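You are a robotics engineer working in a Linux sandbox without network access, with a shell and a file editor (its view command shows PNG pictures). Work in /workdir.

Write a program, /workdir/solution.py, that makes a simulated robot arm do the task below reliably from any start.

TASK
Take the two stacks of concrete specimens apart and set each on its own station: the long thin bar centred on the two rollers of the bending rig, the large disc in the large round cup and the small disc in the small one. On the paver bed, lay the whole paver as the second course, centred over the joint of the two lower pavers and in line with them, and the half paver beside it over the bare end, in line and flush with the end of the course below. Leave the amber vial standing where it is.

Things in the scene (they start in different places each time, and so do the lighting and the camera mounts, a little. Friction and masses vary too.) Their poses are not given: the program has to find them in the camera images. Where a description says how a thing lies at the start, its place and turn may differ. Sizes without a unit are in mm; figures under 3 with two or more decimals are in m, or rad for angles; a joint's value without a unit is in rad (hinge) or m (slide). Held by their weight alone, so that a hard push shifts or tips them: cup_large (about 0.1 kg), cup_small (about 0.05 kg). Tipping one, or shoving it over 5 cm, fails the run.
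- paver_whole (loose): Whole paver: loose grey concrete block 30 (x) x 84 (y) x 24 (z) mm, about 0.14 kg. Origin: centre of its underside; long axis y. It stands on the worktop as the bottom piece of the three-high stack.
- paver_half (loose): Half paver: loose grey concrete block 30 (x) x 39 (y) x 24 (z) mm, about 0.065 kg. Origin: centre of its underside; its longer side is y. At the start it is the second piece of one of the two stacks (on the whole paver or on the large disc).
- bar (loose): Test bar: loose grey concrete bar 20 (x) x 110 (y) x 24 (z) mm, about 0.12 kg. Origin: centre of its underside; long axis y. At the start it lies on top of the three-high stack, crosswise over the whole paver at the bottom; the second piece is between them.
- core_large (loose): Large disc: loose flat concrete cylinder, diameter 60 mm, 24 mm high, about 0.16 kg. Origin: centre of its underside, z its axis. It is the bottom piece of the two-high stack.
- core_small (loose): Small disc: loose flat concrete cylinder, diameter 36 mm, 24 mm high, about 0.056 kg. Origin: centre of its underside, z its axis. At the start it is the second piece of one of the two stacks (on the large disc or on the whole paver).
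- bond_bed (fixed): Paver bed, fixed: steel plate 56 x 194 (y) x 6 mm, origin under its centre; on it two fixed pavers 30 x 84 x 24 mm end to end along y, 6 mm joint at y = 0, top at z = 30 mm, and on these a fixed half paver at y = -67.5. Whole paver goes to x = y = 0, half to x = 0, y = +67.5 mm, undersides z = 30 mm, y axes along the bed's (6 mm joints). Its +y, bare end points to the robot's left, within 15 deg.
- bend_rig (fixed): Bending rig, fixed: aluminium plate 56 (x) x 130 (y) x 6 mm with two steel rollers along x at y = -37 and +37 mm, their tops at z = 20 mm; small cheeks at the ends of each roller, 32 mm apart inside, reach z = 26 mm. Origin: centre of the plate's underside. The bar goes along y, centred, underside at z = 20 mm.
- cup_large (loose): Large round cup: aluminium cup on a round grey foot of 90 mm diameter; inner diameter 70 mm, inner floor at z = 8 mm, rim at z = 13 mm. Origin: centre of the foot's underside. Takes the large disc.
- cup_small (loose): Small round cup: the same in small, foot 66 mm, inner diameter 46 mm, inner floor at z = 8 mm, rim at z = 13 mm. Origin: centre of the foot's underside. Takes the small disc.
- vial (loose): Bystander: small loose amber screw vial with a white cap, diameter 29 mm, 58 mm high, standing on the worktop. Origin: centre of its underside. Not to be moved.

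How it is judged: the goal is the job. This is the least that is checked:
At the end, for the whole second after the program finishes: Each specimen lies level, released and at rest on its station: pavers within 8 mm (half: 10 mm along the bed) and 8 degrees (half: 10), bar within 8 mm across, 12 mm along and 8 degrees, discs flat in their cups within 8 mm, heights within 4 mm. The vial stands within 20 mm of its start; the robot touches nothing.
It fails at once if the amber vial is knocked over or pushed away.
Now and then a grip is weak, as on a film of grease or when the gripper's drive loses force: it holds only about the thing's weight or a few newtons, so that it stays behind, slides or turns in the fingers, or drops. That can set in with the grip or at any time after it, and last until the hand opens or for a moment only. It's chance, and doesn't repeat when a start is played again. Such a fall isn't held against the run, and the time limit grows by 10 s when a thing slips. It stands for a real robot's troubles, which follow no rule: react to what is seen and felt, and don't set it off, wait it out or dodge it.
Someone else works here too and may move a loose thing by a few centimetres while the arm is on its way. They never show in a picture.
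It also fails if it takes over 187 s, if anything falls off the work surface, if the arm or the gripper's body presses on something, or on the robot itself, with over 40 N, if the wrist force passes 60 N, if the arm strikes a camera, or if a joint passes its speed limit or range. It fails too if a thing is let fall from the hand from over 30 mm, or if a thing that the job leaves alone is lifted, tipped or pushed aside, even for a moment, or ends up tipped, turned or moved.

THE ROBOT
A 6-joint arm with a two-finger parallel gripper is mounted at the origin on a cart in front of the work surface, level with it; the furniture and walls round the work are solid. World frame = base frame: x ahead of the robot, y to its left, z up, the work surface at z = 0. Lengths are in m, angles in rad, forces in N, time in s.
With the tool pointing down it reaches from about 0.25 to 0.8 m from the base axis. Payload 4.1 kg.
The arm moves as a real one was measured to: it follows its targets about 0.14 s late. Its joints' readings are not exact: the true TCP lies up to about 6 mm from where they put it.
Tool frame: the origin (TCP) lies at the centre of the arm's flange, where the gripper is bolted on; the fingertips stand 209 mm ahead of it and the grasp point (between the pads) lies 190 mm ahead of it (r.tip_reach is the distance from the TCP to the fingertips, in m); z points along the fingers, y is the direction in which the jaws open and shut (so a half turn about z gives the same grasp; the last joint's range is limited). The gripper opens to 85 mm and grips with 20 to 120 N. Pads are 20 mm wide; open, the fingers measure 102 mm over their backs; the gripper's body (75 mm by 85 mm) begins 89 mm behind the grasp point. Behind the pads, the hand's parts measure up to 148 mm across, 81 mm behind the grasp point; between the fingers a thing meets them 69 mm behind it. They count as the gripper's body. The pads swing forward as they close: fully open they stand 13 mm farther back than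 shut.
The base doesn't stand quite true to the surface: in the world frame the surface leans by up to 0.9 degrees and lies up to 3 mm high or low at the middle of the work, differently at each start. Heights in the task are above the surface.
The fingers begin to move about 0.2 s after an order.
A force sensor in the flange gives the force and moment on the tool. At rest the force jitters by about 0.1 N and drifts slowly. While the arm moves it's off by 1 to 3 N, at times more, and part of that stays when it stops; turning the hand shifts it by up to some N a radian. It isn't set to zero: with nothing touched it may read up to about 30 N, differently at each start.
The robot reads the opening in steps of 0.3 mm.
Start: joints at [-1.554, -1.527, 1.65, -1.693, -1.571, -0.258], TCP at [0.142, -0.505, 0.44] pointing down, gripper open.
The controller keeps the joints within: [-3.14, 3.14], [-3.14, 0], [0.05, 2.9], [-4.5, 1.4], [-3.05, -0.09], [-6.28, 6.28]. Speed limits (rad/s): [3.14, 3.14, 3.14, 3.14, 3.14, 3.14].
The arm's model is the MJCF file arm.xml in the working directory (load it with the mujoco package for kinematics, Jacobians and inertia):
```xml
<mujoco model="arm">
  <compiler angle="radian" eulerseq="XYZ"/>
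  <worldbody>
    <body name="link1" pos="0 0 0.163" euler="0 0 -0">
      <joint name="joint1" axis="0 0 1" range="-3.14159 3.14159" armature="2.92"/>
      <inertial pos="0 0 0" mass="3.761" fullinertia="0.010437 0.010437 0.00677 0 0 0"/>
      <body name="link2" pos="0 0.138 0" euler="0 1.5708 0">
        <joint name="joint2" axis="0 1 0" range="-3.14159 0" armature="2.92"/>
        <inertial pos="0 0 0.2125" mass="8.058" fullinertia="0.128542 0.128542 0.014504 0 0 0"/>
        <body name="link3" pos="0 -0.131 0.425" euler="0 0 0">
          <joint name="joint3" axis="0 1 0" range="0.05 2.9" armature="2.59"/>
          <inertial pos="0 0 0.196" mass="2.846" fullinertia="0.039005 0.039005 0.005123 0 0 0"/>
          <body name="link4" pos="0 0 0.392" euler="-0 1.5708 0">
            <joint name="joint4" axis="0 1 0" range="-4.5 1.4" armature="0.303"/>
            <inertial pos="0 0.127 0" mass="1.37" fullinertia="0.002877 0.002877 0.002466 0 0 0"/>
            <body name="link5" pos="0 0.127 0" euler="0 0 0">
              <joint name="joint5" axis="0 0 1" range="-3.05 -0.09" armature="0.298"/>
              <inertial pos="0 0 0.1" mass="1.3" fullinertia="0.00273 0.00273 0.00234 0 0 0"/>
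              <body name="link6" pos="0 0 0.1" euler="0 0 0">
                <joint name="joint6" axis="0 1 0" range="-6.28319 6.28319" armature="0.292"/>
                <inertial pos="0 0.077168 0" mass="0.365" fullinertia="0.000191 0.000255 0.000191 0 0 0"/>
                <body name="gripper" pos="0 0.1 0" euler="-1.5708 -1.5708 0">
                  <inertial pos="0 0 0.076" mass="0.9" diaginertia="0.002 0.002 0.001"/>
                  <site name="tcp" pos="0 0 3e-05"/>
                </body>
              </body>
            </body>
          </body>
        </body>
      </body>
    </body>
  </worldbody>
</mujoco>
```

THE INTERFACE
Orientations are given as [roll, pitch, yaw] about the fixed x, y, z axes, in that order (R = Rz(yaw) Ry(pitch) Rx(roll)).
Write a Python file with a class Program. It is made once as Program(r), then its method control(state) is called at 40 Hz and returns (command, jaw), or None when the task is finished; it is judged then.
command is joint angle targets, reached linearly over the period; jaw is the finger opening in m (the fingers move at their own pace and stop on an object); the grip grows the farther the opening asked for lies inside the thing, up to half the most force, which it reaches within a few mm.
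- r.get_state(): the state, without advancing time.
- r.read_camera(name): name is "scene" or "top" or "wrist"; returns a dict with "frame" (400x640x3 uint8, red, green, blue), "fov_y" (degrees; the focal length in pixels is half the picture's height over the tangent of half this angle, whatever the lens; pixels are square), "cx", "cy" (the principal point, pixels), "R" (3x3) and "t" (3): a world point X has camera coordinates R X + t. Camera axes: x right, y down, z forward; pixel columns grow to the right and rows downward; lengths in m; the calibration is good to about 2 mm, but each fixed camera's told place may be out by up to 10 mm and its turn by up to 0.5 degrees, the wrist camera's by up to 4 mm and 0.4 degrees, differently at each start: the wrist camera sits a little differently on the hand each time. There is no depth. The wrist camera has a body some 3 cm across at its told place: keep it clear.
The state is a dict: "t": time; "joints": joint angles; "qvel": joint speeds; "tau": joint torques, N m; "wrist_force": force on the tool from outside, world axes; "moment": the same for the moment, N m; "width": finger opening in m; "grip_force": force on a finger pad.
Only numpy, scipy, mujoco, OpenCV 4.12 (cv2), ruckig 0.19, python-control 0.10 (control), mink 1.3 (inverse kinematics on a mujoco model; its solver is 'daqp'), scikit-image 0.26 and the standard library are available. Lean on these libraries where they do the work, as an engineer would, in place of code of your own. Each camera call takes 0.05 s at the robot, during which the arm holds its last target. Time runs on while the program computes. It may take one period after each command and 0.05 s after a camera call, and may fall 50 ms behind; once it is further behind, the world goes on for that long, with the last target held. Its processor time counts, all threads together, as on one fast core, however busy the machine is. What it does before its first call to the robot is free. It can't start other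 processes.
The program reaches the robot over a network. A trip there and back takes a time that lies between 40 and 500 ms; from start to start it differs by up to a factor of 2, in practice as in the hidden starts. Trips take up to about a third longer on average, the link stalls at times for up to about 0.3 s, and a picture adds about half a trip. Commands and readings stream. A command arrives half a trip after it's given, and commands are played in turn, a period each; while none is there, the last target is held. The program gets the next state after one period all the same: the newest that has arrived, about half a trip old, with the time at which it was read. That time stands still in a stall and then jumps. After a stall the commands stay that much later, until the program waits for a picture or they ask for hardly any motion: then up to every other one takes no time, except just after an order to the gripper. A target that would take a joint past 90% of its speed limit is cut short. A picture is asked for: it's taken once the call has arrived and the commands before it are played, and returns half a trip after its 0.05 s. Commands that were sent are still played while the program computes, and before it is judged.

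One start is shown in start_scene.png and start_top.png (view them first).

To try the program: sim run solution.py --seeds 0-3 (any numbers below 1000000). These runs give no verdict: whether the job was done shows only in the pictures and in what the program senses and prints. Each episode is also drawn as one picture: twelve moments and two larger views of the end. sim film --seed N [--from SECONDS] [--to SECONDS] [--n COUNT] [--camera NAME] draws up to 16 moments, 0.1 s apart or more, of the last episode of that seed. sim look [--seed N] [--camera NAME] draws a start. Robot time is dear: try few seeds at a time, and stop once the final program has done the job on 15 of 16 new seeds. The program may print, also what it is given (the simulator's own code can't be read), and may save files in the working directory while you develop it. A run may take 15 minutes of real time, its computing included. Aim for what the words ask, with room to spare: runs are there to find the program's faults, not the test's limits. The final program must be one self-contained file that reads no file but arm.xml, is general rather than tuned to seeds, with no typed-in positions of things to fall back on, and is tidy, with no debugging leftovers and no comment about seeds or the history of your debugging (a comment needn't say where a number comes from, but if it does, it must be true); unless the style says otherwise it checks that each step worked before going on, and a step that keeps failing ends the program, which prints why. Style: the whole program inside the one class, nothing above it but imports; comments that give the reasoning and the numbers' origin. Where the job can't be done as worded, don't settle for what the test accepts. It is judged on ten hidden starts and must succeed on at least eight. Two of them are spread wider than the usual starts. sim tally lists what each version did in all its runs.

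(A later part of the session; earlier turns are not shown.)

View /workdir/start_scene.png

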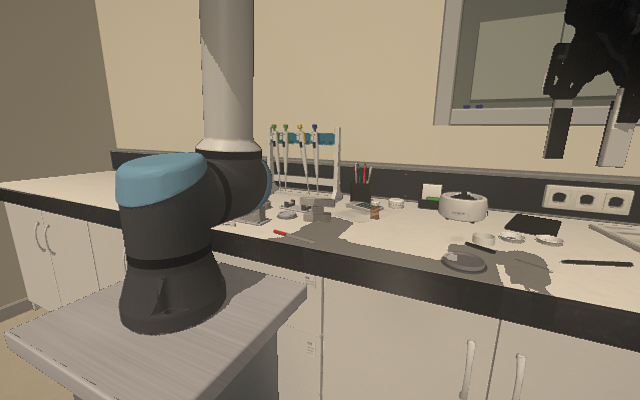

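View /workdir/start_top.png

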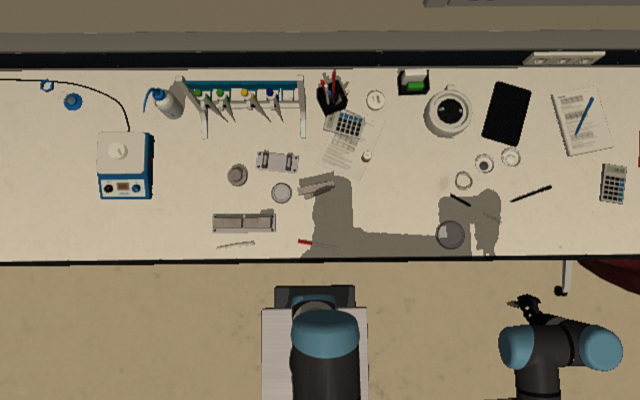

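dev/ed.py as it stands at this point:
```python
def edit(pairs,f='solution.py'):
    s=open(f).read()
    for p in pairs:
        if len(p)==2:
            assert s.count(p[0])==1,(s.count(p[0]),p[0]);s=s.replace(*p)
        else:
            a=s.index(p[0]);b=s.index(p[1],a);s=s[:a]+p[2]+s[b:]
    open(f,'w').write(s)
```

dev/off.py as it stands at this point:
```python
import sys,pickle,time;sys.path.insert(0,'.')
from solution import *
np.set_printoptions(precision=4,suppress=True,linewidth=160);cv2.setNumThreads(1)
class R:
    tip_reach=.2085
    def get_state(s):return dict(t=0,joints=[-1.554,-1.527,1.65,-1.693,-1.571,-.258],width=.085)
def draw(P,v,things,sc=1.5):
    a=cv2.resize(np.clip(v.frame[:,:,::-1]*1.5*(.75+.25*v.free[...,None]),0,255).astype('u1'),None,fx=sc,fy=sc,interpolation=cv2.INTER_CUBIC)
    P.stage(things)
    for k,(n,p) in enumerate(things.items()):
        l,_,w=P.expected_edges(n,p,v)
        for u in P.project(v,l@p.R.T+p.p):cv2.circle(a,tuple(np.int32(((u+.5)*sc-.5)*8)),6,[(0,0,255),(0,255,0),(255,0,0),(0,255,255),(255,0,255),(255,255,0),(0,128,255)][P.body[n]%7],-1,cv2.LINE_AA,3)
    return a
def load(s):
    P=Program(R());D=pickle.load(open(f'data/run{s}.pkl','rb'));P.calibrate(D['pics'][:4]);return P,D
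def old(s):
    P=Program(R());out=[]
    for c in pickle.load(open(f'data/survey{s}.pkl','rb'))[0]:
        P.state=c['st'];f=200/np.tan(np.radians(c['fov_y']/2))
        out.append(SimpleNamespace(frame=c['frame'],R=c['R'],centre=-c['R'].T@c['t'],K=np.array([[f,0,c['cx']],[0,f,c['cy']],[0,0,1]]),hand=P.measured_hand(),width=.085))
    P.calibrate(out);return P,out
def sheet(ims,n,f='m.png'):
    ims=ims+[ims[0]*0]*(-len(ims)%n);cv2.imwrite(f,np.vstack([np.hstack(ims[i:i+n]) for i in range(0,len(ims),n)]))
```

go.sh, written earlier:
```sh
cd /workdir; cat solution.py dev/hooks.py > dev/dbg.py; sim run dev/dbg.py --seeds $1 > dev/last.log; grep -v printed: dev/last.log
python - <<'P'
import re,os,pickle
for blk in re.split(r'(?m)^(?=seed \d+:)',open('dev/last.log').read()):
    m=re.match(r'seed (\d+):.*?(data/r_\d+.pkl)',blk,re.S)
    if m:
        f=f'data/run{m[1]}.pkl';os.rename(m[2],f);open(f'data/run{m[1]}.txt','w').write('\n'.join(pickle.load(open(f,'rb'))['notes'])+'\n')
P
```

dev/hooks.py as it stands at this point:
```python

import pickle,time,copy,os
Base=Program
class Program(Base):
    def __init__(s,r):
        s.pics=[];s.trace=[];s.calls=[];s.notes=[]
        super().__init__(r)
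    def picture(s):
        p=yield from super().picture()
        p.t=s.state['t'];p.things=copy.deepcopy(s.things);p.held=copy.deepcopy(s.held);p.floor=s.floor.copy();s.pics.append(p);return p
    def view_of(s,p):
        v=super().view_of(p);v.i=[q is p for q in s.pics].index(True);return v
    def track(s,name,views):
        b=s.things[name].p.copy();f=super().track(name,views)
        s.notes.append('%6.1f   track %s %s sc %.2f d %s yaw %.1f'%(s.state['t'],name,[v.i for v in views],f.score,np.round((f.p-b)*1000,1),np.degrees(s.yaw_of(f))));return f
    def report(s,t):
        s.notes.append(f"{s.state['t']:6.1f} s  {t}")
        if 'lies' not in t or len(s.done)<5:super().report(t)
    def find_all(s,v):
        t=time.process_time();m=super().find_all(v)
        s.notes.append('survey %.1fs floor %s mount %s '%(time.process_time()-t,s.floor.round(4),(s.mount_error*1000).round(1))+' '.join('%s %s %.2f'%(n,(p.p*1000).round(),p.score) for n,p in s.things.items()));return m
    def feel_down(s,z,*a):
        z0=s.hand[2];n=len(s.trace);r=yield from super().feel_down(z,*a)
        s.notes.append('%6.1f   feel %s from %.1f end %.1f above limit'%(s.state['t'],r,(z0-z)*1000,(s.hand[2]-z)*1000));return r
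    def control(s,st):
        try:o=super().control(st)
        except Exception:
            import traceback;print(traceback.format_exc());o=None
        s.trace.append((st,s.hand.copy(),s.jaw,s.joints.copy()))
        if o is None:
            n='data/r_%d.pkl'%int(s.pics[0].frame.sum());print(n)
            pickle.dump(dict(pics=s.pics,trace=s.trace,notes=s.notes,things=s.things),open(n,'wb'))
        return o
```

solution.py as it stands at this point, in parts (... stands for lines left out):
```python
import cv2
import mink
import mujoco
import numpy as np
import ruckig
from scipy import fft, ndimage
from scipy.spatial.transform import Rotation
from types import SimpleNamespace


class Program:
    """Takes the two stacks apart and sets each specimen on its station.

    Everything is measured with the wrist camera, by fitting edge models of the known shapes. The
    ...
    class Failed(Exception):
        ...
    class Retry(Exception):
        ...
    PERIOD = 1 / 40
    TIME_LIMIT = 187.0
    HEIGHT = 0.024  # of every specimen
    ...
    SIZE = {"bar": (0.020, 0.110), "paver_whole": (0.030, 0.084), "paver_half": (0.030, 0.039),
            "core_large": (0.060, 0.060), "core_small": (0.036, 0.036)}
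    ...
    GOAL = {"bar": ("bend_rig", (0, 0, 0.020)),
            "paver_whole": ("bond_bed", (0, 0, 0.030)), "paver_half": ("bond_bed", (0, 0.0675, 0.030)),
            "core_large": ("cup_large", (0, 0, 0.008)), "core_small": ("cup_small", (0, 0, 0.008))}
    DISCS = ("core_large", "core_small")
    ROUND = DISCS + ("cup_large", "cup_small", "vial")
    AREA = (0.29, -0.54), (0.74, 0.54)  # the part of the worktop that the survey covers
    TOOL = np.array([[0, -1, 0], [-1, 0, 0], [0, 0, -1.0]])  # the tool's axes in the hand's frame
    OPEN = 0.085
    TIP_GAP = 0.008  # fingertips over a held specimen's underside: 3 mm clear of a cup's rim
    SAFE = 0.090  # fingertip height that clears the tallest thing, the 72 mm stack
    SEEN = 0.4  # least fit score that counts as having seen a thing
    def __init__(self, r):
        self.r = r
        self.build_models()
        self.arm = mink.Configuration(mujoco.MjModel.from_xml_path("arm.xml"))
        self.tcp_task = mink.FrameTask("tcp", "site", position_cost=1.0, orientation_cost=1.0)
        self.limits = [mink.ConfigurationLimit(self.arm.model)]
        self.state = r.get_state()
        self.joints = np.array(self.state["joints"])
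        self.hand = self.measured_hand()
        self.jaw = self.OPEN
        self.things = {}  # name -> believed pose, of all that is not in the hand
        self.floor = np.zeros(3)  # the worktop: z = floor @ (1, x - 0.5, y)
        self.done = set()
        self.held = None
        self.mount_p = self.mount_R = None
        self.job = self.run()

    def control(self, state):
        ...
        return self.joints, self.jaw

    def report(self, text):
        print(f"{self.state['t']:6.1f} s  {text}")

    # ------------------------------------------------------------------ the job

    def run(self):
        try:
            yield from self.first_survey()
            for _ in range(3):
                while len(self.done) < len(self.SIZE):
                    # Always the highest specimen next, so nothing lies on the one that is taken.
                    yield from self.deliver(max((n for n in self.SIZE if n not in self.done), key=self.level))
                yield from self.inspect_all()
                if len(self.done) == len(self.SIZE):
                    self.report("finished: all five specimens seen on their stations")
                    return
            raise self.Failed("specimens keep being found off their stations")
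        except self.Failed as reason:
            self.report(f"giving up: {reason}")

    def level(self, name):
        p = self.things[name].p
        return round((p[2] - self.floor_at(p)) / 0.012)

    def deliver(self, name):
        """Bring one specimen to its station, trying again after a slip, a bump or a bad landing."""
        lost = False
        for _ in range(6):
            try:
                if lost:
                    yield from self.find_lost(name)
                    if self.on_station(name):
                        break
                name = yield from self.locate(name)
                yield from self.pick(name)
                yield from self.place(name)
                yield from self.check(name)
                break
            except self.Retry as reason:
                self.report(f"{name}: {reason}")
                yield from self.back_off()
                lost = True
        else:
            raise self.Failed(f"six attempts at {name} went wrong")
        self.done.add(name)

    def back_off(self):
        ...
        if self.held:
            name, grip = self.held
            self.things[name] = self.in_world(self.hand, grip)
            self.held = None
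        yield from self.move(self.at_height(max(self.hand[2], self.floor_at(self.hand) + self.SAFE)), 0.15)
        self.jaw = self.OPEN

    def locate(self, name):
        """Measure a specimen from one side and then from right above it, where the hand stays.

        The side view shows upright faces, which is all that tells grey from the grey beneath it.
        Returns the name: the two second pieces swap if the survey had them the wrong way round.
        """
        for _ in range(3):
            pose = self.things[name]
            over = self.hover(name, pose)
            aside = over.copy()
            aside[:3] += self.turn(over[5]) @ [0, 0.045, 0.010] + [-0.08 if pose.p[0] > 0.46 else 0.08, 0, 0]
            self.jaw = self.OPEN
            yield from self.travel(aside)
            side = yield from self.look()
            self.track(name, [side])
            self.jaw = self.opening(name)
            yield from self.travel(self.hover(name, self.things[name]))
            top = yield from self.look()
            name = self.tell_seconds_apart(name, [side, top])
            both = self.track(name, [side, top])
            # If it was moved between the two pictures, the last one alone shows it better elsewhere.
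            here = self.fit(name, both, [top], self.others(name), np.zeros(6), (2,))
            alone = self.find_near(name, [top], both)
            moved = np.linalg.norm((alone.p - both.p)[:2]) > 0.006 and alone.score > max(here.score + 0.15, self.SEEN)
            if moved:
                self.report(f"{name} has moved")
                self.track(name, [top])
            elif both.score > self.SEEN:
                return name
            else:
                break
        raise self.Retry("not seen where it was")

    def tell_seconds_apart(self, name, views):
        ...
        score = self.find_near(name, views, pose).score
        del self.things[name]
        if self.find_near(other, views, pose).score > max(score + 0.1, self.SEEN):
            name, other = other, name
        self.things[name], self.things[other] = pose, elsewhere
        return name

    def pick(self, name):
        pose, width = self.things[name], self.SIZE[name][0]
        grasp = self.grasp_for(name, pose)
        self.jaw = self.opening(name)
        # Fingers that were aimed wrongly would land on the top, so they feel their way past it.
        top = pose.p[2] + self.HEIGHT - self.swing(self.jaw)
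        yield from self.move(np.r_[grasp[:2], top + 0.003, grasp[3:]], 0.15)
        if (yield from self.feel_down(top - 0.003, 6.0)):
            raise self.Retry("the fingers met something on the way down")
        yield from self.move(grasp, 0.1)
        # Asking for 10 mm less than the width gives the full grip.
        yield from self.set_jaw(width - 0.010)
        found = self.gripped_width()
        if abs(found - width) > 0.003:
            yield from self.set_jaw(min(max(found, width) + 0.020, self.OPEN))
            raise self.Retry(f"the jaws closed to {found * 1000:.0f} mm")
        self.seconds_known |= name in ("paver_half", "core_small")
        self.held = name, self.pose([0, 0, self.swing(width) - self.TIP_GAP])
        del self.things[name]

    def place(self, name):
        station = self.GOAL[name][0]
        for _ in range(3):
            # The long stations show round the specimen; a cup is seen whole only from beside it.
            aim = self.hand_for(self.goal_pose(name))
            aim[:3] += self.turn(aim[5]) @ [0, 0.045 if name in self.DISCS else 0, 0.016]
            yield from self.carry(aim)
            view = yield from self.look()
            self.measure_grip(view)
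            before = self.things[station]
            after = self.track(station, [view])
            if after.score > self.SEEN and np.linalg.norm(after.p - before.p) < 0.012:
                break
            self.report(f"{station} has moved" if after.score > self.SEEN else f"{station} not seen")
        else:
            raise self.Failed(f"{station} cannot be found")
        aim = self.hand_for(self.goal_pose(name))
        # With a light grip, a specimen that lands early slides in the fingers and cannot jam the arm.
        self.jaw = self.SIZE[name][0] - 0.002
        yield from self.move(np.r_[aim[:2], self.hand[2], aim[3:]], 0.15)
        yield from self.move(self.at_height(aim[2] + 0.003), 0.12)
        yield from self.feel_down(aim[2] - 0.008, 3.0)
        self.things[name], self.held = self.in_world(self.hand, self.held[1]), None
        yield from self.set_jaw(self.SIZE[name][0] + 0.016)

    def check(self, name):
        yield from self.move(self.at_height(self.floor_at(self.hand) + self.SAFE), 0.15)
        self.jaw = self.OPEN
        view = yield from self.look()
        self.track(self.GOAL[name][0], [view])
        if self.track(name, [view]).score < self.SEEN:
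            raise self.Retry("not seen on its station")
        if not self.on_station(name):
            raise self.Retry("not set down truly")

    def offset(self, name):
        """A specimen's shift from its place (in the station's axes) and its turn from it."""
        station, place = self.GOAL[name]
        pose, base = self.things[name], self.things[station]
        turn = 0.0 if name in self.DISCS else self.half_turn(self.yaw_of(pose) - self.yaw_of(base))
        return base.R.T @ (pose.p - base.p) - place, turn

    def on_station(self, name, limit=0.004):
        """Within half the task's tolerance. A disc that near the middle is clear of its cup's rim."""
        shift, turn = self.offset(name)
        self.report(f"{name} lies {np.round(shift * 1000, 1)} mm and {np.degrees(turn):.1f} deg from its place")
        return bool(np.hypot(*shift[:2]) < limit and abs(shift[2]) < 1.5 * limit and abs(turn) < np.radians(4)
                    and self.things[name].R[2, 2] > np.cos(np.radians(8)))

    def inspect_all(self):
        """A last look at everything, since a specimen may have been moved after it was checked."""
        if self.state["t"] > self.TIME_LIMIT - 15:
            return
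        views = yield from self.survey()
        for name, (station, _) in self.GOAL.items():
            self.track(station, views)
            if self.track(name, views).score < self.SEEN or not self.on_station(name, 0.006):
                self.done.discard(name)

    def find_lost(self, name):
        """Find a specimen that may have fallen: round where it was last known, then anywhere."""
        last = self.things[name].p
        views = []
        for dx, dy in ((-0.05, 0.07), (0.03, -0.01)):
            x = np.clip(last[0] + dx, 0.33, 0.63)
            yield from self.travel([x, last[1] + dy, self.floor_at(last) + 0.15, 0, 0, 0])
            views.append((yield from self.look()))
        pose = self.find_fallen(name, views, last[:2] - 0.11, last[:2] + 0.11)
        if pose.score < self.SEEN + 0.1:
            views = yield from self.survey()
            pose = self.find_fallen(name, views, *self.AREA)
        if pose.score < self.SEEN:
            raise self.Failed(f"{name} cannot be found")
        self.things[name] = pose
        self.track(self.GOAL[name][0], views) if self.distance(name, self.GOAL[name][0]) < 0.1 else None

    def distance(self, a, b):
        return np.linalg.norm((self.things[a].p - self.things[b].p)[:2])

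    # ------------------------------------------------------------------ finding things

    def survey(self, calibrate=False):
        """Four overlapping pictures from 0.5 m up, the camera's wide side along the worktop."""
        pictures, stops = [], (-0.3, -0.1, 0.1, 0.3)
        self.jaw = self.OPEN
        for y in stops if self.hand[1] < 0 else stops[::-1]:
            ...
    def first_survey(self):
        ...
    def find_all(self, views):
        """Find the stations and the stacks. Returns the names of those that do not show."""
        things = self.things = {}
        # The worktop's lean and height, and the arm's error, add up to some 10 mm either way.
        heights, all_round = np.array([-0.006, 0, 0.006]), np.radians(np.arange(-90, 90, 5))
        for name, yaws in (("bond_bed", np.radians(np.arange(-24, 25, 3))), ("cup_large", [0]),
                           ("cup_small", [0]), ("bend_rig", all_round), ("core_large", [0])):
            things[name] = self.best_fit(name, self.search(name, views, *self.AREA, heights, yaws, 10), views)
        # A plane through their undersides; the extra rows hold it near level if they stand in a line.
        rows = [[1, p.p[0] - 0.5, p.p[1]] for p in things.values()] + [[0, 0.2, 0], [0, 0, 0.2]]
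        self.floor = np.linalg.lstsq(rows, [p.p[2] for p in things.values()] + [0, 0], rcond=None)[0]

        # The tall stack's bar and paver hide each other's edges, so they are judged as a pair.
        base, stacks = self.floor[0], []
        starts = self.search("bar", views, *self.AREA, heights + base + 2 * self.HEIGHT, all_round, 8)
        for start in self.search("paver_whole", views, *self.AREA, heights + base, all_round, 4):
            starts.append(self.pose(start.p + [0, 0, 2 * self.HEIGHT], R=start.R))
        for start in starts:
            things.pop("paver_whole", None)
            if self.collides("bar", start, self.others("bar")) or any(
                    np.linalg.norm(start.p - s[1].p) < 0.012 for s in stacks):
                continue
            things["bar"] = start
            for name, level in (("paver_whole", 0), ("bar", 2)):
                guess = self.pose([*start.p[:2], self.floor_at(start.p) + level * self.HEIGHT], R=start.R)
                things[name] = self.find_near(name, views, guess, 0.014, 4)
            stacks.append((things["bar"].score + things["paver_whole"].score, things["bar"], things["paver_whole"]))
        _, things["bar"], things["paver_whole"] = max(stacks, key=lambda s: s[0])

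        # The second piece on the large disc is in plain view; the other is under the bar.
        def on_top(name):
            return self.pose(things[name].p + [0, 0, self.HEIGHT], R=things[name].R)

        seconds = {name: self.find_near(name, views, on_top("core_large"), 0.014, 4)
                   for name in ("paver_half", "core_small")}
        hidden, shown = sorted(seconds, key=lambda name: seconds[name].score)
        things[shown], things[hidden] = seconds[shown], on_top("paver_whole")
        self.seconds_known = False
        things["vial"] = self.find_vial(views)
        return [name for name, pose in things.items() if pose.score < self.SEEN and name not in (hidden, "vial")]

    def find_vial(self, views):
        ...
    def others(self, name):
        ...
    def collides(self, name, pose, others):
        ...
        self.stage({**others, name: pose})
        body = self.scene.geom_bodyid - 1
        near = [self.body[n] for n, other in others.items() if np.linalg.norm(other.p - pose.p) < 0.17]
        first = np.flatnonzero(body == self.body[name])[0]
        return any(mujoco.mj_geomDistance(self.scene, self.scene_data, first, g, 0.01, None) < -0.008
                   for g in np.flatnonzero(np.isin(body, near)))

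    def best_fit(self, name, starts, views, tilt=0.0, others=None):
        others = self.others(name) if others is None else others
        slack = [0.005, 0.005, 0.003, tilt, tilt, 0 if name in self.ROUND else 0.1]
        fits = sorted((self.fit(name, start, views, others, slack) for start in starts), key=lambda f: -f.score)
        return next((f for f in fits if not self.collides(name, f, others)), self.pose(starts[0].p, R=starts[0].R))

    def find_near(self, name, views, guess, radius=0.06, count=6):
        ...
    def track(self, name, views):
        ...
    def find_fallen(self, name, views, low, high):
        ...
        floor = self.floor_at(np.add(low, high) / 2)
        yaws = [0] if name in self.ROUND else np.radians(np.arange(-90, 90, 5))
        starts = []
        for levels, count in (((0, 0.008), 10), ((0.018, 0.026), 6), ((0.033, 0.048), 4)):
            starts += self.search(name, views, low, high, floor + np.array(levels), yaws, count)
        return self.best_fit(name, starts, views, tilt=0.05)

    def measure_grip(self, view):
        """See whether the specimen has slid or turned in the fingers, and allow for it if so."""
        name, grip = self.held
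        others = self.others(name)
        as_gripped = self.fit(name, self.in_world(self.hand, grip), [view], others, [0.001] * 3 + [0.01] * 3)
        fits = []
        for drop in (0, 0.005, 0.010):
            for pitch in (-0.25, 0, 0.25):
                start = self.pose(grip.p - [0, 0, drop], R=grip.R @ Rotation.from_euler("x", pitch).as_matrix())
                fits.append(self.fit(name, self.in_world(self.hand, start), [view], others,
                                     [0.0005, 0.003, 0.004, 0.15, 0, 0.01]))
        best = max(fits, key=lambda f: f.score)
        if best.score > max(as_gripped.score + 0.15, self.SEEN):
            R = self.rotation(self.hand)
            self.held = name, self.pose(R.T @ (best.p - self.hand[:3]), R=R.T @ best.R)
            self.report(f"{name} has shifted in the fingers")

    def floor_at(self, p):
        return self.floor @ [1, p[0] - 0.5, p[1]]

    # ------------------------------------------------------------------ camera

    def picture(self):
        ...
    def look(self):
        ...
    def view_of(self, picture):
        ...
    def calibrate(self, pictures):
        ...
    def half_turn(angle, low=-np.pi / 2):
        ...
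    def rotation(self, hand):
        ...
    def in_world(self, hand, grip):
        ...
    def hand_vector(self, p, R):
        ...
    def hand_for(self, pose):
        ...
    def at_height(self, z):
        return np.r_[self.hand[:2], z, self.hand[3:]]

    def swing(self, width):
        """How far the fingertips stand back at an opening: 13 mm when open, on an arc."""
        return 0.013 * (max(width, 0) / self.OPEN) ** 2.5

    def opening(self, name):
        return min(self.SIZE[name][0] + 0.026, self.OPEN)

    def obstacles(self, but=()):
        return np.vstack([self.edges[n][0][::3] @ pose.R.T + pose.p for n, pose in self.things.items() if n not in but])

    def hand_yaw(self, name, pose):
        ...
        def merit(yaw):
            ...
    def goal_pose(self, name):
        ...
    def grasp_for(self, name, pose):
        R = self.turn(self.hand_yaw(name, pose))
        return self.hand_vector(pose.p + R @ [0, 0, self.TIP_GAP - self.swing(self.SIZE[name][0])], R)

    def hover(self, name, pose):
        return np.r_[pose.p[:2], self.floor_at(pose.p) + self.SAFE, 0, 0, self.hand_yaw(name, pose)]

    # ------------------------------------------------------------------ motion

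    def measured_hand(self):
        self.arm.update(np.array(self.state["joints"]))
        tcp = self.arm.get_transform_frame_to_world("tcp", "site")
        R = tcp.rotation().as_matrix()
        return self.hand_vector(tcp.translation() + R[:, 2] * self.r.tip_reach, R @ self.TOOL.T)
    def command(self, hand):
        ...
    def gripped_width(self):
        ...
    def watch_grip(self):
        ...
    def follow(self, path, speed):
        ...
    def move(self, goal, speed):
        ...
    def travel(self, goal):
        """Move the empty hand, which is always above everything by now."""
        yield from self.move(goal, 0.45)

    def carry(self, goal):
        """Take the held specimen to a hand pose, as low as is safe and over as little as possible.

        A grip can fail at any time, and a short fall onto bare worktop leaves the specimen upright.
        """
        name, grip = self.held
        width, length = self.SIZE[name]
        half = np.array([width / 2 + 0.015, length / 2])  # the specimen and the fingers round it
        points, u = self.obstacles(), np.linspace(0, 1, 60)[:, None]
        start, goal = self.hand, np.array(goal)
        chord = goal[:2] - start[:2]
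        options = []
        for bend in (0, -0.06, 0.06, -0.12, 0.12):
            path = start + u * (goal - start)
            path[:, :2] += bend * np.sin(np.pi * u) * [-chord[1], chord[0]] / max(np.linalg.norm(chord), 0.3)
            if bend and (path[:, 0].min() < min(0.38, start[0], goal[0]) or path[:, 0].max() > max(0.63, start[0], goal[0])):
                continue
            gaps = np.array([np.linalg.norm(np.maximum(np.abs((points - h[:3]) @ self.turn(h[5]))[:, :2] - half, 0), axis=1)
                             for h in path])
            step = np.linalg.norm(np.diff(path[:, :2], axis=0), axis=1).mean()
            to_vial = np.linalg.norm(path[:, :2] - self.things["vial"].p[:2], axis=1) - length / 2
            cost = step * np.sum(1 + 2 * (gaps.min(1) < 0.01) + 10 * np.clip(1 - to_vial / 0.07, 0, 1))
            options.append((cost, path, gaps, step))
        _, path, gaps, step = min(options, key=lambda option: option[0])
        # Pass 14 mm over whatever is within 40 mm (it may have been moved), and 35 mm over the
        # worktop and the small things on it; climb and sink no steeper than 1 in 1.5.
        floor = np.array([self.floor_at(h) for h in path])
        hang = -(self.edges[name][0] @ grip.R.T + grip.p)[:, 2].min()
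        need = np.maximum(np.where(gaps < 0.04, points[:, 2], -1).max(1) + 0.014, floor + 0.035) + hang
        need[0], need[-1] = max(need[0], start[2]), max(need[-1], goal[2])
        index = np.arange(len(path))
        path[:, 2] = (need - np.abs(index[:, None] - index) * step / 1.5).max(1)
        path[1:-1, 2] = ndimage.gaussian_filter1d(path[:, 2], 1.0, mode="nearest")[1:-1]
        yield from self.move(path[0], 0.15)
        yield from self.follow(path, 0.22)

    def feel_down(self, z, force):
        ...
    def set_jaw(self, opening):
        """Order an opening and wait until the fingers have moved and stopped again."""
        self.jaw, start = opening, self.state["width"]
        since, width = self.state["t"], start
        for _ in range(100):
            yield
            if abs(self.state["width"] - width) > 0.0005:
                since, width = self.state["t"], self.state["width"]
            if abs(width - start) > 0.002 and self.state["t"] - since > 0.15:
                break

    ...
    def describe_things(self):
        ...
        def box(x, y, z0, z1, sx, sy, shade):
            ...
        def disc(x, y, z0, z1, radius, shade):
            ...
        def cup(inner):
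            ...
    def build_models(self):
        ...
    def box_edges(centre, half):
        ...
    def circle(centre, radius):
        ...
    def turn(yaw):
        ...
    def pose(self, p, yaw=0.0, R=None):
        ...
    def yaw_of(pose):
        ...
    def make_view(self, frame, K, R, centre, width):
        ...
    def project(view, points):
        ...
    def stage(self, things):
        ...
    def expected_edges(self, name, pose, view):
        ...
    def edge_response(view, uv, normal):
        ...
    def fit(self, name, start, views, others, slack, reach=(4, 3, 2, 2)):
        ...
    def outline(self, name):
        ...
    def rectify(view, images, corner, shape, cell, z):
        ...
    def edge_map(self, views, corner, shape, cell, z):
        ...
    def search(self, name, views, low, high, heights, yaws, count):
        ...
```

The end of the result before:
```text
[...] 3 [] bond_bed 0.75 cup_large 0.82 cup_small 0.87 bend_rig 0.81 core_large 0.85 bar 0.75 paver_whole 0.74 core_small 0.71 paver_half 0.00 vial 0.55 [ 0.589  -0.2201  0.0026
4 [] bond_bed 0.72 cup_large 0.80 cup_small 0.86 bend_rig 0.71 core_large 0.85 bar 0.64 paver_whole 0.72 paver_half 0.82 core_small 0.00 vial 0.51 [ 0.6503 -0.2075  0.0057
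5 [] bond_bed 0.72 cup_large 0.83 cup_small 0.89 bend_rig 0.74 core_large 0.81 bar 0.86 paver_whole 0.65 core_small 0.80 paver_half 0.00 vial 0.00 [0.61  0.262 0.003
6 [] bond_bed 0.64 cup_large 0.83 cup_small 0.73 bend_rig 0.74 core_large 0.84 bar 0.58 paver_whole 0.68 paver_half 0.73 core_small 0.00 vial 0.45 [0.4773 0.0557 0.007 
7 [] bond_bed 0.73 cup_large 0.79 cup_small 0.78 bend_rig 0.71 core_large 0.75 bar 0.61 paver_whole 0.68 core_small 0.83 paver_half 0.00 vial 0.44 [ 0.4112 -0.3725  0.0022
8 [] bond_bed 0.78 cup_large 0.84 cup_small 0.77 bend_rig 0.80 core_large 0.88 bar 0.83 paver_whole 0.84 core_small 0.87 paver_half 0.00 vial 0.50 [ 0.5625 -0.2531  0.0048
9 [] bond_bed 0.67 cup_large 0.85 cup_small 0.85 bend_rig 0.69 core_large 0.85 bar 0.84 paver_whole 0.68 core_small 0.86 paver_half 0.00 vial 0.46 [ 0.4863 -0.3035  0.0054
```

```bash
cd /workdir; cat > dev/e5.py <<'EOF'
from ed import edit
edit([
("    def run(self):","    def level(",'''    def run(self):
        try:
            yield from self.first_survey()
            while len(self.done) < len(self.SIZE):
                # Always the highest specimen next, so nothing lies on the one that is taken.
                yield from self.deliver(max((n for n in self.SIZE if n not in self.done), key=self.level))
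            for name in (yield from self.inspect_all()):
                yield from self.deliver(name, lost=True)
            self.report("finished: all five specimens seen on their stations")
        except self.Failed as reason:
            self.report(f"giving up: {reason}")

'''),
("    def deliver(self","    def locate(",'''    def deliver(self, name, lost=False):
        """Bring one specimen to its station, trying again after a slip, a bump or a bad landing."""
        self.done.discard(name)
        for _ in range(6):
            try:
                if lost:
                    yield from self.find_lost(name)
                    if self.on_station(name):
                        break
                name = yield from self.locate(name)
                yield from self.pick(name)
                yield from self.place(name)
                yield from self.check(name)
                break
            except self.Retry as reason:
                self.report(f"{name}: {reason}")
                yield from self.rise()
                lost = True
        else:
            raise self.Failed(f"six attempts at {name} went wrong")
        self.done.add(name)
        shift, turn = self.offset(name)
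        self.report(f"{name} lies {np.hypot(*shift[:2]) * 1000:.1f} mm and {np.degrees(abs(turn)):.1f} deg from its place")

'''),
("            self.jaw = self.opening(name)\n            yield from self.travel(self.hover","            self.jaw = self.plan_grasp(name, self.things[name]).opening\n            yield from self.travel(self.hover"),
("    def pick(self","    def offset(",'''    def pick(self, name):
        pose, width = self.things[name], self.SIZE[name][0]
        grasp = self.plan_grasp(name, pose)
        self.jaw, rest = grasp.opening, self.state["wrist_force"][2]
        yield from self.move(np.r_[grasp.hand[:2], self.hand[2], grasp.hand[3:]], 0.15)
        # Fingers that were aimed wrongly would land on the top, so they feel their way past it, and
        # all the way down if a neighbour leaves them little room.
        top = grasp.hand[2] + self.HEIGHT + grasp.grip.p[2] - self.swing(grasp.opening)
        first, last = (top + 0.012, grasp.hand[2]) if grasp.room < 0.004 else (top + 0.003, top - 0.003)
        yield from self.move(self.at_height(first), 0.15)
        if (yield from self.feel_down(last, rest, 6.0)):
            raise self.Retry("the fingers met something on the way down")
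        yield from self.move(grasp.hand, 0.1)
        # 10 mm less than the width gives the full grip. The pads swing down as they close and would
        # knock the specimen against its support, so they close at 50 mm/s, a third of their own pace.
        for self.jaw in np.arange(grasp.opening, width - 0.010, -0.05 * self.PERIOD):
            yield
        yield from self.set_jaw(width - 0.010, since=grasp.opening)
        found, force = self.gripped_width(), self.state["grip_force"]
        if abs(found - width) > 0.003 or force < 10:
            yield from self.set_jaw(grasp.opening)
            raise self.Retry(f"the jaws closed to {found * 1000:.0f} mm with {force:.0f} N")
        self.seconds_known |= name in ("paver_half", "core_small")
        self.held = name, grasp.grip
        del self.things[name]

    def place(self, name):
        station, (width, _) = self.GOAL[name][0], self.SIZE[name]
        # The long stations show round the specimen; a cup is seen whole only from beside it.
        standoff = np.array([0, 0.045 if name in self.DISCS else 0, 0.016])
        for _ in range(4):
            aim = self.hand_for(self.goal_pose(name))
            aim[:3] += self.turn(aim[5]) @ standoff
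            yield from self.carry(aim)
            view = yield from self.look()
            self.measure_grip(view)
            before = self.things[station]
            after = self.track(station, [view])
            if after.score < self.SEEN:
                standoff += [0, 0.025, 0.020]
            elif np.linalg.norm(after.p - before.p) < 0.012:
                break
            else:
                self.report(f"{station} has moved")
        else:
            raise self.Failed(f"{station} cannot be found")
        aim, rest = self.hand_for(self.goal_pose(name)), self.state["wrist_force"][2]
        yield from self.move(np.r_[aim[:2], self.hand[2], aim[3:]], 0.15)
        # Under a light grip (about 15 N), a specimen that lands early slides and cannot jam the arm.
        self.jaw = width - 0.001
        yield from self.move(self.at_height(aim[2] + 0.004), 0.08)
        # If nothing is felt by 6 mm past the expected height, the specimen has slid up in the fingers
        # and stands on the station, or the station is elsewhere; the next look tells which.
        yield from self.feel_down(aim[2] - 0.006, rest, 4.0)
        self.things[name], self.held = self.in_world(self.hand, self.held[1]), None
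        yield from self.set_jaw(min(width + 0.022, self.OPEN))

    def check(self, name):
        yield from self.rise()
        view = yield from self.look()
        self.track(self.GOAL[name][0], [view])
        if self.track(name, [view], expected=True).score < self.SEEN:
            raise self.Retry("not seen on its station")
        if not self.on_station(name):
            raise self.Retry("not set down truly")

'''),
("        self.report(f\"{name} lies {np.round(shift * 1000, 1)} mm and {np.degrees(turn):.1f} deg from its place\")\n",""),
("abs(shift[2]) < 1.5 * limit","abs(shift[2]) < 0.009"),
("    def inspect_all(","    def distance(",'''    def inspect_all(self):
        """A last look at everything, time allowing. Returns the specimens that seem to have moved since."""
        if self.state["t"] > self.TIME_LIMIT - 20:
            return []
        views, doubtful = (yield from self.survey()), []
        for name, (station, _) in self.GOAL.items():
            self.track(station, views)
            if self.track(name, views, expected=True).score < self.SEEN or not self.on_station(name, 0.006):
                doubtful.append(name)
        return doubtful

    def find_lost(self, name):
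        """Find a specimen that may have fallen: round where it was last known, then anywhere."""
        last, station, views = self.things[name].p, self.GOAL[name][0], []
        self.jaw = self.OPEN
        for dx, dy in ((-0.05, 0.07), (0.04, -0.01)):
            yield from self.travel([min(last[0] + dx, 0.64), last[1] + dy, self.floor_at(last) + 0.14, 0, 0, 0])
            views.append((yield from self.look()))
        # Whatever it fell on may have been shifted, and would mislead the search if believed wrongly.
        for other in [n for n in self.things if n != name and self.distance(n, name) < 0.09]:
            self.track(other, views, expected=True)
        pose = self.find_fallen(name, views, last[:2] - 0.11, last[:2] + 0.11)
        if pose.score < self.SEEN + 0.1:
            views = yield from self.survey()
            pose = self.find_fallen(name, views, *self.AREA)
        if pose.score < self.SEEN:
            raise self.Failed(f"{name} cannot be found")
        self.things[name] = pose
        if self.distance(name, station) < 0.1:
            self.track(station, views)

'''),
("    def best_fit(","    def measure_grip(",'''    def best_fit(self, name, starts, views, expected=None):
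        """The best of the fits from several starts. One at the expected pose, if any, has a head start."""
        others, fits = self.others(name), []
        for start in starts:
            tilt = 0.1 if self.lean(start) > 0.01 else 0
            slack = [0.005, 0.005, 0.003, tilt, tilt, 0 if name in self.ROUND else 0.1]
            pose = self.fit(name, start, views, others, slack)
            # Leaning is rare and can be bent to fit stray edges, so it has to fit clearly better.
            merit = pose.score - (0.08 if tilt else 0)
            if expected is not None and pose.score > self.SEEN and np.linalg.norm(pose.p - expected.p) < 0.007:
                merit += 0.15
            fits.append((merit, pose))
        fits.sort(key=lambda fit: -fit[0])
        return next((pose for _, pose in fits if not self.collides(name, pose, others)), self.pose(starts[0].p))

    def find_near(self, name, views, guess, radius=0.06, count=6, expected=False):
        """The best fit at the guess's height, within a radius that covers being moved a few centimetres."""
        yaw = self.yaw_of(guess)
        yaws = [yaw] if name in self.ROUND else yaw + np.radians(np.arange(-90, 90, 5))
        if name in ("bond_bed", "bend_rig"):  # fixed: only the earlier measurement's error to allow for
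            yaws, radius = [yaw], 0.014
        starts = self.search(name, views, guess.p[:2] - radius, guess.p[:2] + radius, [guess.p[2]], yaws, count)
        starts += [guess] + ([self.pose(guess.p, yaw)] if self.lean(guess) > 0.01 else [])
        return self.best_fit(name, starts, views, guess if expected else None)

    def track(self, name, views, expected=False):
        """Bring the belief about a thing up to date, and first that about the bottom of its stack."""
        if name in self.SIZE and self.level(name) >= 2:
            for base in ("paver_whole", "core_large"):
                if base != name and base in self.things and self.level(base) == 0 and self.distance(name, base) < 0.03:
                    # The piece on top may be believed in the wrong place, so it is left out for this.
                    upper = self.things.pop(name)
                    self.track(base, views)
                    self.things[name] = upper
        found = self.find_near(name, views, self.things[name], expected=expected)
        if found.score > self.SEEN:
            self.things[name] = found
        return found

    def find_fallen(self, name, views, low, high):
        """The best fit on any of the levels a specimen may land on, flat or leaning on something."""
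        floor = self.floor_at(np.add(low, high) / 2)
        yaws = [0] if name in self.ROUND else np.radians(np.arange(-90, 90, 5))
        starts = []
        for levels, count in (((0, 0.008), 8), ((0.018, 0.026), 5), ((0.033, 0.048), 4)):
            starts += self.search(name, views, low, high, floor + np.array(levels), yaws, count)
        flat = self.best_fit(name, starts, views)
        leans = Rotation.from_rotvec([[0.2, 0, 0], [-0.2, 0, 0], [0, 0.2, 0], [0, -0.2, 0]]).as_matrix()
        middle = np.array([0, 0, self.HEIGHT])  # turning about the top face keeps it where it was found
        return self.best_fit(name, [flat] + [self.pose(pose.p + middle - pose.R @ lean @ middle, R=pose.R @ lean)
                                             for pose in (flat, starts[0], starts[8]) for lean in leans], views)

    @staticmethod
    def lean(pose):
        return np.arccos(min(pose.R[2, 2], 1.0))

'''),
("        if best.score > max(as_gripped","    def floor_at",'''        R = self.rotation(self.hand)
        seen = self.pose(R.T @ (best.p - self.hand[:3]), R=R.T @ best.R)
        # From this one viewpoint the measure is good to about 4 mm and 5 degrees.
        shifted = np.linalg.norm(seen.p - grip.p) > 0.005 or self.lean(self.pose(seen.p, R=grip.R.T @ seen.R)) > 0.1
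        if shifted and best.score > max(as_gripped.score + 0.15, self.SEEN):
            self.held = name, seen
            self.report(f"{name} has shifted in the fingers")

'''),
("self.things[name].R[2, 2] > np.cos(np.radians(8)))","self.lean(self.things[name]) < np.radians(4))"),
("    def opening(self","    # ------------------------------------------------------------------ motion",'''    def obstacles(self, names):
        """Points on the edges of these things."""
        return np.vstack([self.edges[n][0][::2] @ self.things[n].R.T + self.things[n].p for n in names])

    def plan_grasp(self, name, pose):
        """How to hold a specimen at a pose: across its middle, unless that crowds a neighbour.

        Returns the hand's pose, the opening to come down with, the specimen's pose in the hand and
        the room left round the fingers. The camera is never turned towards the back of the bench.
        """
        width, length = self.SIZE[name]
        points = self.obstacles(n for n in self.things if n != name)
        points = points[np.linalg.norm(points[:, :2] - pose.p[:2], axis=1) < 0.12]
        tilt = pose.R @ self.turn(-self.yaw_of(pose))
        if name in self.DISCS:
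            holds = [(yaw, 0, 0.001 * abs(yaw)) for yaw in np.radians(np.arange(-120, 46, 15))]
        else:
            yaw = self.half_turn(self.yaw_of(pose), -0.7 * np.pi)
            holds = [(yaw, along, 0.4 * abs(along)) for along in (0, -0.012, 0.012, -0.025, 0.025)
                     if abs(along) < length / 2 - 0.01]
        plans = []
        for (yaw, along, cost), spare, higher in product(holds, (0.026, 0.012), (0, 0.006)):
            R, opening = tilt @ self.turn(yaw), min(width + spare, self.OPEN)
            grip = self.pose([0, -along, self.swing(width) - self.TIP_GAP - higher])
            p = pose.p - R @ grip.p
            x, y, z = ((points - p) @ R - [0, 0, self.swing(width)]).T
            # A finger is 9 mm thick and 22 mm wide; 35 mm up, its linkage stands 13 mm farther out.
            outside = np.abs(x) - opening / 2 - np.where(z > 0.035, 0.022, 0.009)
            gaps = np.hypot(np.maximum(outside, 0), np.maximum(np.abs(y) - 0.011, 0))
            room = gaps[z > -0.002].min(initial=1.0)
            merit = 3 * min(room, 0.006) + 0.2 * min(room, 0.025) - cost - higher - 0.35 * (0.026 - spare)
            plans.append(SimpleNamespace(merit=merit, hand=np.r_[p, self.hand_vector(p, tilt)[3:5], yaw],
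                                         opening=opening, grip=grip, room=room))
        return max(plans, key=lambda plan: plan.merit)

    def goal_pose(self, name):
        """Where the specimen belongs, turned the way that suits the hand."""
        station, place = self.GOAL[name]
        base = self.things[station]
        pose = self.pose(base.p + base.R @ place, R=base.R)
        return self.pose(pose.p, self.plan_grasp(name, pose).hand[5])

    def hover(self, name, pose):
        """Above everything, and lined up to grip the specimen."""
        hand = self.plan_grasp(name, pose).hand
        return np.r_[hand[:2], max(self.floor_at(hand) + self.SAFE, pose.p[2] + self.HEIGHT + 0.015), 0, 0, hand[5]]

'''),
("        yield from self.move(goal, 0.45)\n",'''        goal = np.array(goal, float)
        radius = np.hypot(*goal[:2])
        goal[:2] *= np.clip(radius, 0.3, 0.79) / radius  # a viewpoint need not be exact: stay in reach
        yield from self.move(goal, 0.45)

    def rise(self):
        yield from self.move(self.at_height(max(self.hand[2], self.floor_at(self.hand) + self.SAFE)), 0.15)
'''),
("        points, u = self.obstacles(), np.linspace(0, 1, 60)[:, None]\n",'''        # Keep 12 mm from what is fixed or delivered, and 40 mm from what someone may have moved.
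        firm = self.obstacles(self.done | {"bond_bed", "bend_rig"})
        points = np.vstack([firm, self.obstacles(self.things.keys() - self.done - {"bond_bed", "bend_rig"})])
        margin = np.where(np.arange(len(points)) < len(firm), 0.012, 0.04)
        u = np.linspace(0, 1, 60)[:, None]
'''),
("        # Pass 14 mm over whatever","        floor = np.array(",'''        # Pass 14 mm over those things, and 35 mm over the worktop and the small things on it;
        # climb and sink no steeper than 1 in 1.5.
'''),
("gaps < 0.04, points","gaps < margin, points"),
("    def feel_down(","        since, width = self.state",'''    def feel_down(self, z, rest, force):
        """Sink to height z, or until the upward force is this much over rest. Returns whether it was.

        The arm was measured to push with about 20 N for each millimetre, and its readings come late.
        So the target never leads the last reading by more than 1.5 mm, however slow the network is.
        """
        for _ in range(800):
            yield
            self.watch_grip()
            height = self.measured_hand()[2]
            # While the readings still show the quick move before, the force is less exact.
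            if self.state["wrist_force"][2] - rest > force * (1 if height < self.hand[2] + 0.002 else 3):
                yield from self.move(self.at_height(height), 0.05)
                return True
            if height < z + 0.001:
                return False
            self.command(self.at_height(max(min(self.hand[2], height - 0.0015), self.hand[2] - 0.0003, z)))
        raise self.Failed("the arm does not follow")

    def set_jaw(self, opening, since=None):
        """Order an opening and wait until the fingers have left the one they had and stopped again."""
        self.jaw, start = opening, self.state["width"] if since is None else since
'''),
("        since, width = self.state[\"t\"], start\n","    # ---",'''        changed, width = self.state["t"], start
        for _ in range(100):
            yield
            if abs(self.state["width"] - width) > 0.0005:
                changed, width = self.state["t"], self.state["width"]
            if abs(width - start) > 0.003 and self.state["t"] - changed > 0.15:
                break

'''),
("import cv2\nimport mink","from itertools import product\nfrom types import SimpleNamespace\n\nimport cv2\nimport mink"),
("import Rotation\nfrom types import SimpleNamespace\n","import Rotation\n"),
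("self.mount_p = self.mount_R = None","self.seconds_known = False  # whether a grip has confirmed which second piece is which\n        self.mount_p = self.mount_R = self.mount_error = None"),
("        self.seconds_known = False\n        things","        things"),
])
edit([("def track(s,name,views):","def track(s,name,views,expected=False):"),("super().track(name,views)","super().track(name,views,expected)")],'dev/hooks.py')
EOF
python dev/e5.py; cat > dev/t9.py <<'E'
# how well does a specimen "fit" its goal when it is NOT there?
from off import *
for s in range(5):
    P,D=load(s);o=[]
    for n,(st,pl) in P.GOAL.items():
        for I in([0,1,2,3],):
            P.things=dict(D['pics'][4].things);P.floor=D['pics'][4].floor;P.things.pop(n);V=[P.view_of(D['pics'][i]) for i in I]
            o.append('%s %.2f'%(n,P.best_fit(n,[P.goal_pose(n)],V).score))
        for i,p in enumerate(D['pics'][:-4]):
            if p.held and p.held[0]==n:
                P.things=dict(D['pics'][i+1].things);P.things.pop(n,0);P.held=None;v=P.view_of(p);T=dict(P.things)
                o.append('/%.2f'%P.best_fit(n,[P.goal_pose(n)],[v]).score if n in P.DISCS else '')
    for i,p in enumerate(D['pics'][:-4]):
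        if i and D['pics'][i-1].held and not p.held and D['pics'][i-1].held[0]=='paver_half':
            P.things=dict(D['pics'][i+1].things);P.things.pop('paver_whole',0);o.append('whole-close %.2f'%P.best_fit('paver_whole',[P.goal_pose('paver_whole')],[P.view_of(p)]).score)
    print(s,*o)
E
python dev/t9.py; bash dev/go.sh 5-8
```

```text
0 bar 0.19  paver_whole 0.37  paver_half 0.35  core_large 0.06 /0.07 core_small 0.16 /0.10 whole-close 0.40
1 bar 0.20  paver_whole 0.13  paver_half 0.24  core_large 0.07 /0.15 core_small 0.11 /0.18 whole-close 0.00
2 bar 0.19  paver_whole 0.36  paver_half 0.33  core_large 0.08 /0.16 /0.14 core_small 0.04 /0.15 whole-close 0.22
3 bar 0.16  paver_whole 0.41  paver_half 0.32  core_large 0.10 /0.02 /0.06 core_small 0.05 /0.11 whole-close 0.40
4 bar 0.10  paver_whole 0.36  paver_half 0.29  core_large 0.12 /0.12 core_small 0.06 /0.14 whole-close 0.35
seed 5: ran (110.42 s, 3.63 s of it while the program computed)
  peaks (forces smoothed over 0.04 s; joint_speed as a share of its limit): {'wrist_N': 18.02, 'joint_speed': 0.52}
      27.8 s  bar lies 0.0 mm and 0.3 deg from its place
      45.3 s  paver_half lies 0.0 mm and 1.1 deg from its place
      56.7 s  core_small has shifted in the fingers
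      64.0 s  core_small lies 0.5 mm and 0.0 deg from its place
      80.9 s  paver_whole lies 0.2 mm and 0.2 deg from its place
     108.1 s  finished: all five specimens seen on their stations
    data/r_78181338.pkl
seed 6: ran (104.56 s, 3.43 s of it while the program computed)
  peaks (forces smoothed over 0.04 s; joint_speed as a share of its limit): {'wrist_N': 19.08, 'joint_speed': 0.5}
      26.0 s  bar lies 0.3 mm and 0.3 deg from its place
      41.5 s  paver_half lies 0.2 mm and 0.0 deg from its place
      59.1 s  core_small lies 0.6 mm and 0.0 deg from its place
      76.3 s  paver_whole lies 0.2 mm and 0.1 deg from its place
     102.4 s  finished: all five specimens seen on their stations
    data/r_66405581.pkl
seed 7: ran (107.96 s, 3.63 s of it while the program computed)
  peaks (forces smoothed over 0.04 s; joint_speed as a share of its limit): {'wrist_N': 22.12, 'joint_speed': 0.47}
      28.4 s  bar lies 0.1 mm and 0.0 deg from its place
      45.2 s  paver_half lies 0.2 mm and 0.3 deg from its place
      61.9 s  core_small lies 0.5 mm and 0.0 deg from its place
      78.5 s  paver_whole lies 0.2 mm and 0.0 deg from its place
     105.7 s  finished: all five specimens seen on their stations
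    data/r_71169720.pkl
seed 8: ran (105.69 s, 3.65 s of it while the program computed)
  peaks (forces smoothed over 0.04 s; joint_speed as a share of its limit): {'wrist_N': 26.18, 'joint_speed': 0.55}; upsets: ['cup_large was moved 16 mm at 20.3 s']
      25.5 s  bar lies 0.1 mm and 0.1 deg from its place
      42.5 s  paver_half lies 0.2 mm and 0.1 deg from its place
      54.4 s  core_small has shifted in the fingers
      60.7 s  core_small lies 0.7 mm and 0.0 deg from its place
      79.1 s  paver_whole lies 0.4 mm and 0.2 deg from its place
      89.3 s  cup_large has moved
     103.5 s  finished: all five specimens seen on their stations
    data/r_77216419.pkl
seed 5 drawn, picture: /workdir/pics/film_33_5.png
seed 6 drawn, picture: /workdir/pics/film_33_6.png
seed 7 drawn, picture: /workdir/pics/film_33_7.png
seed 8 drawn, picture: /workdir/pics/film_33_8.png
4 run
```

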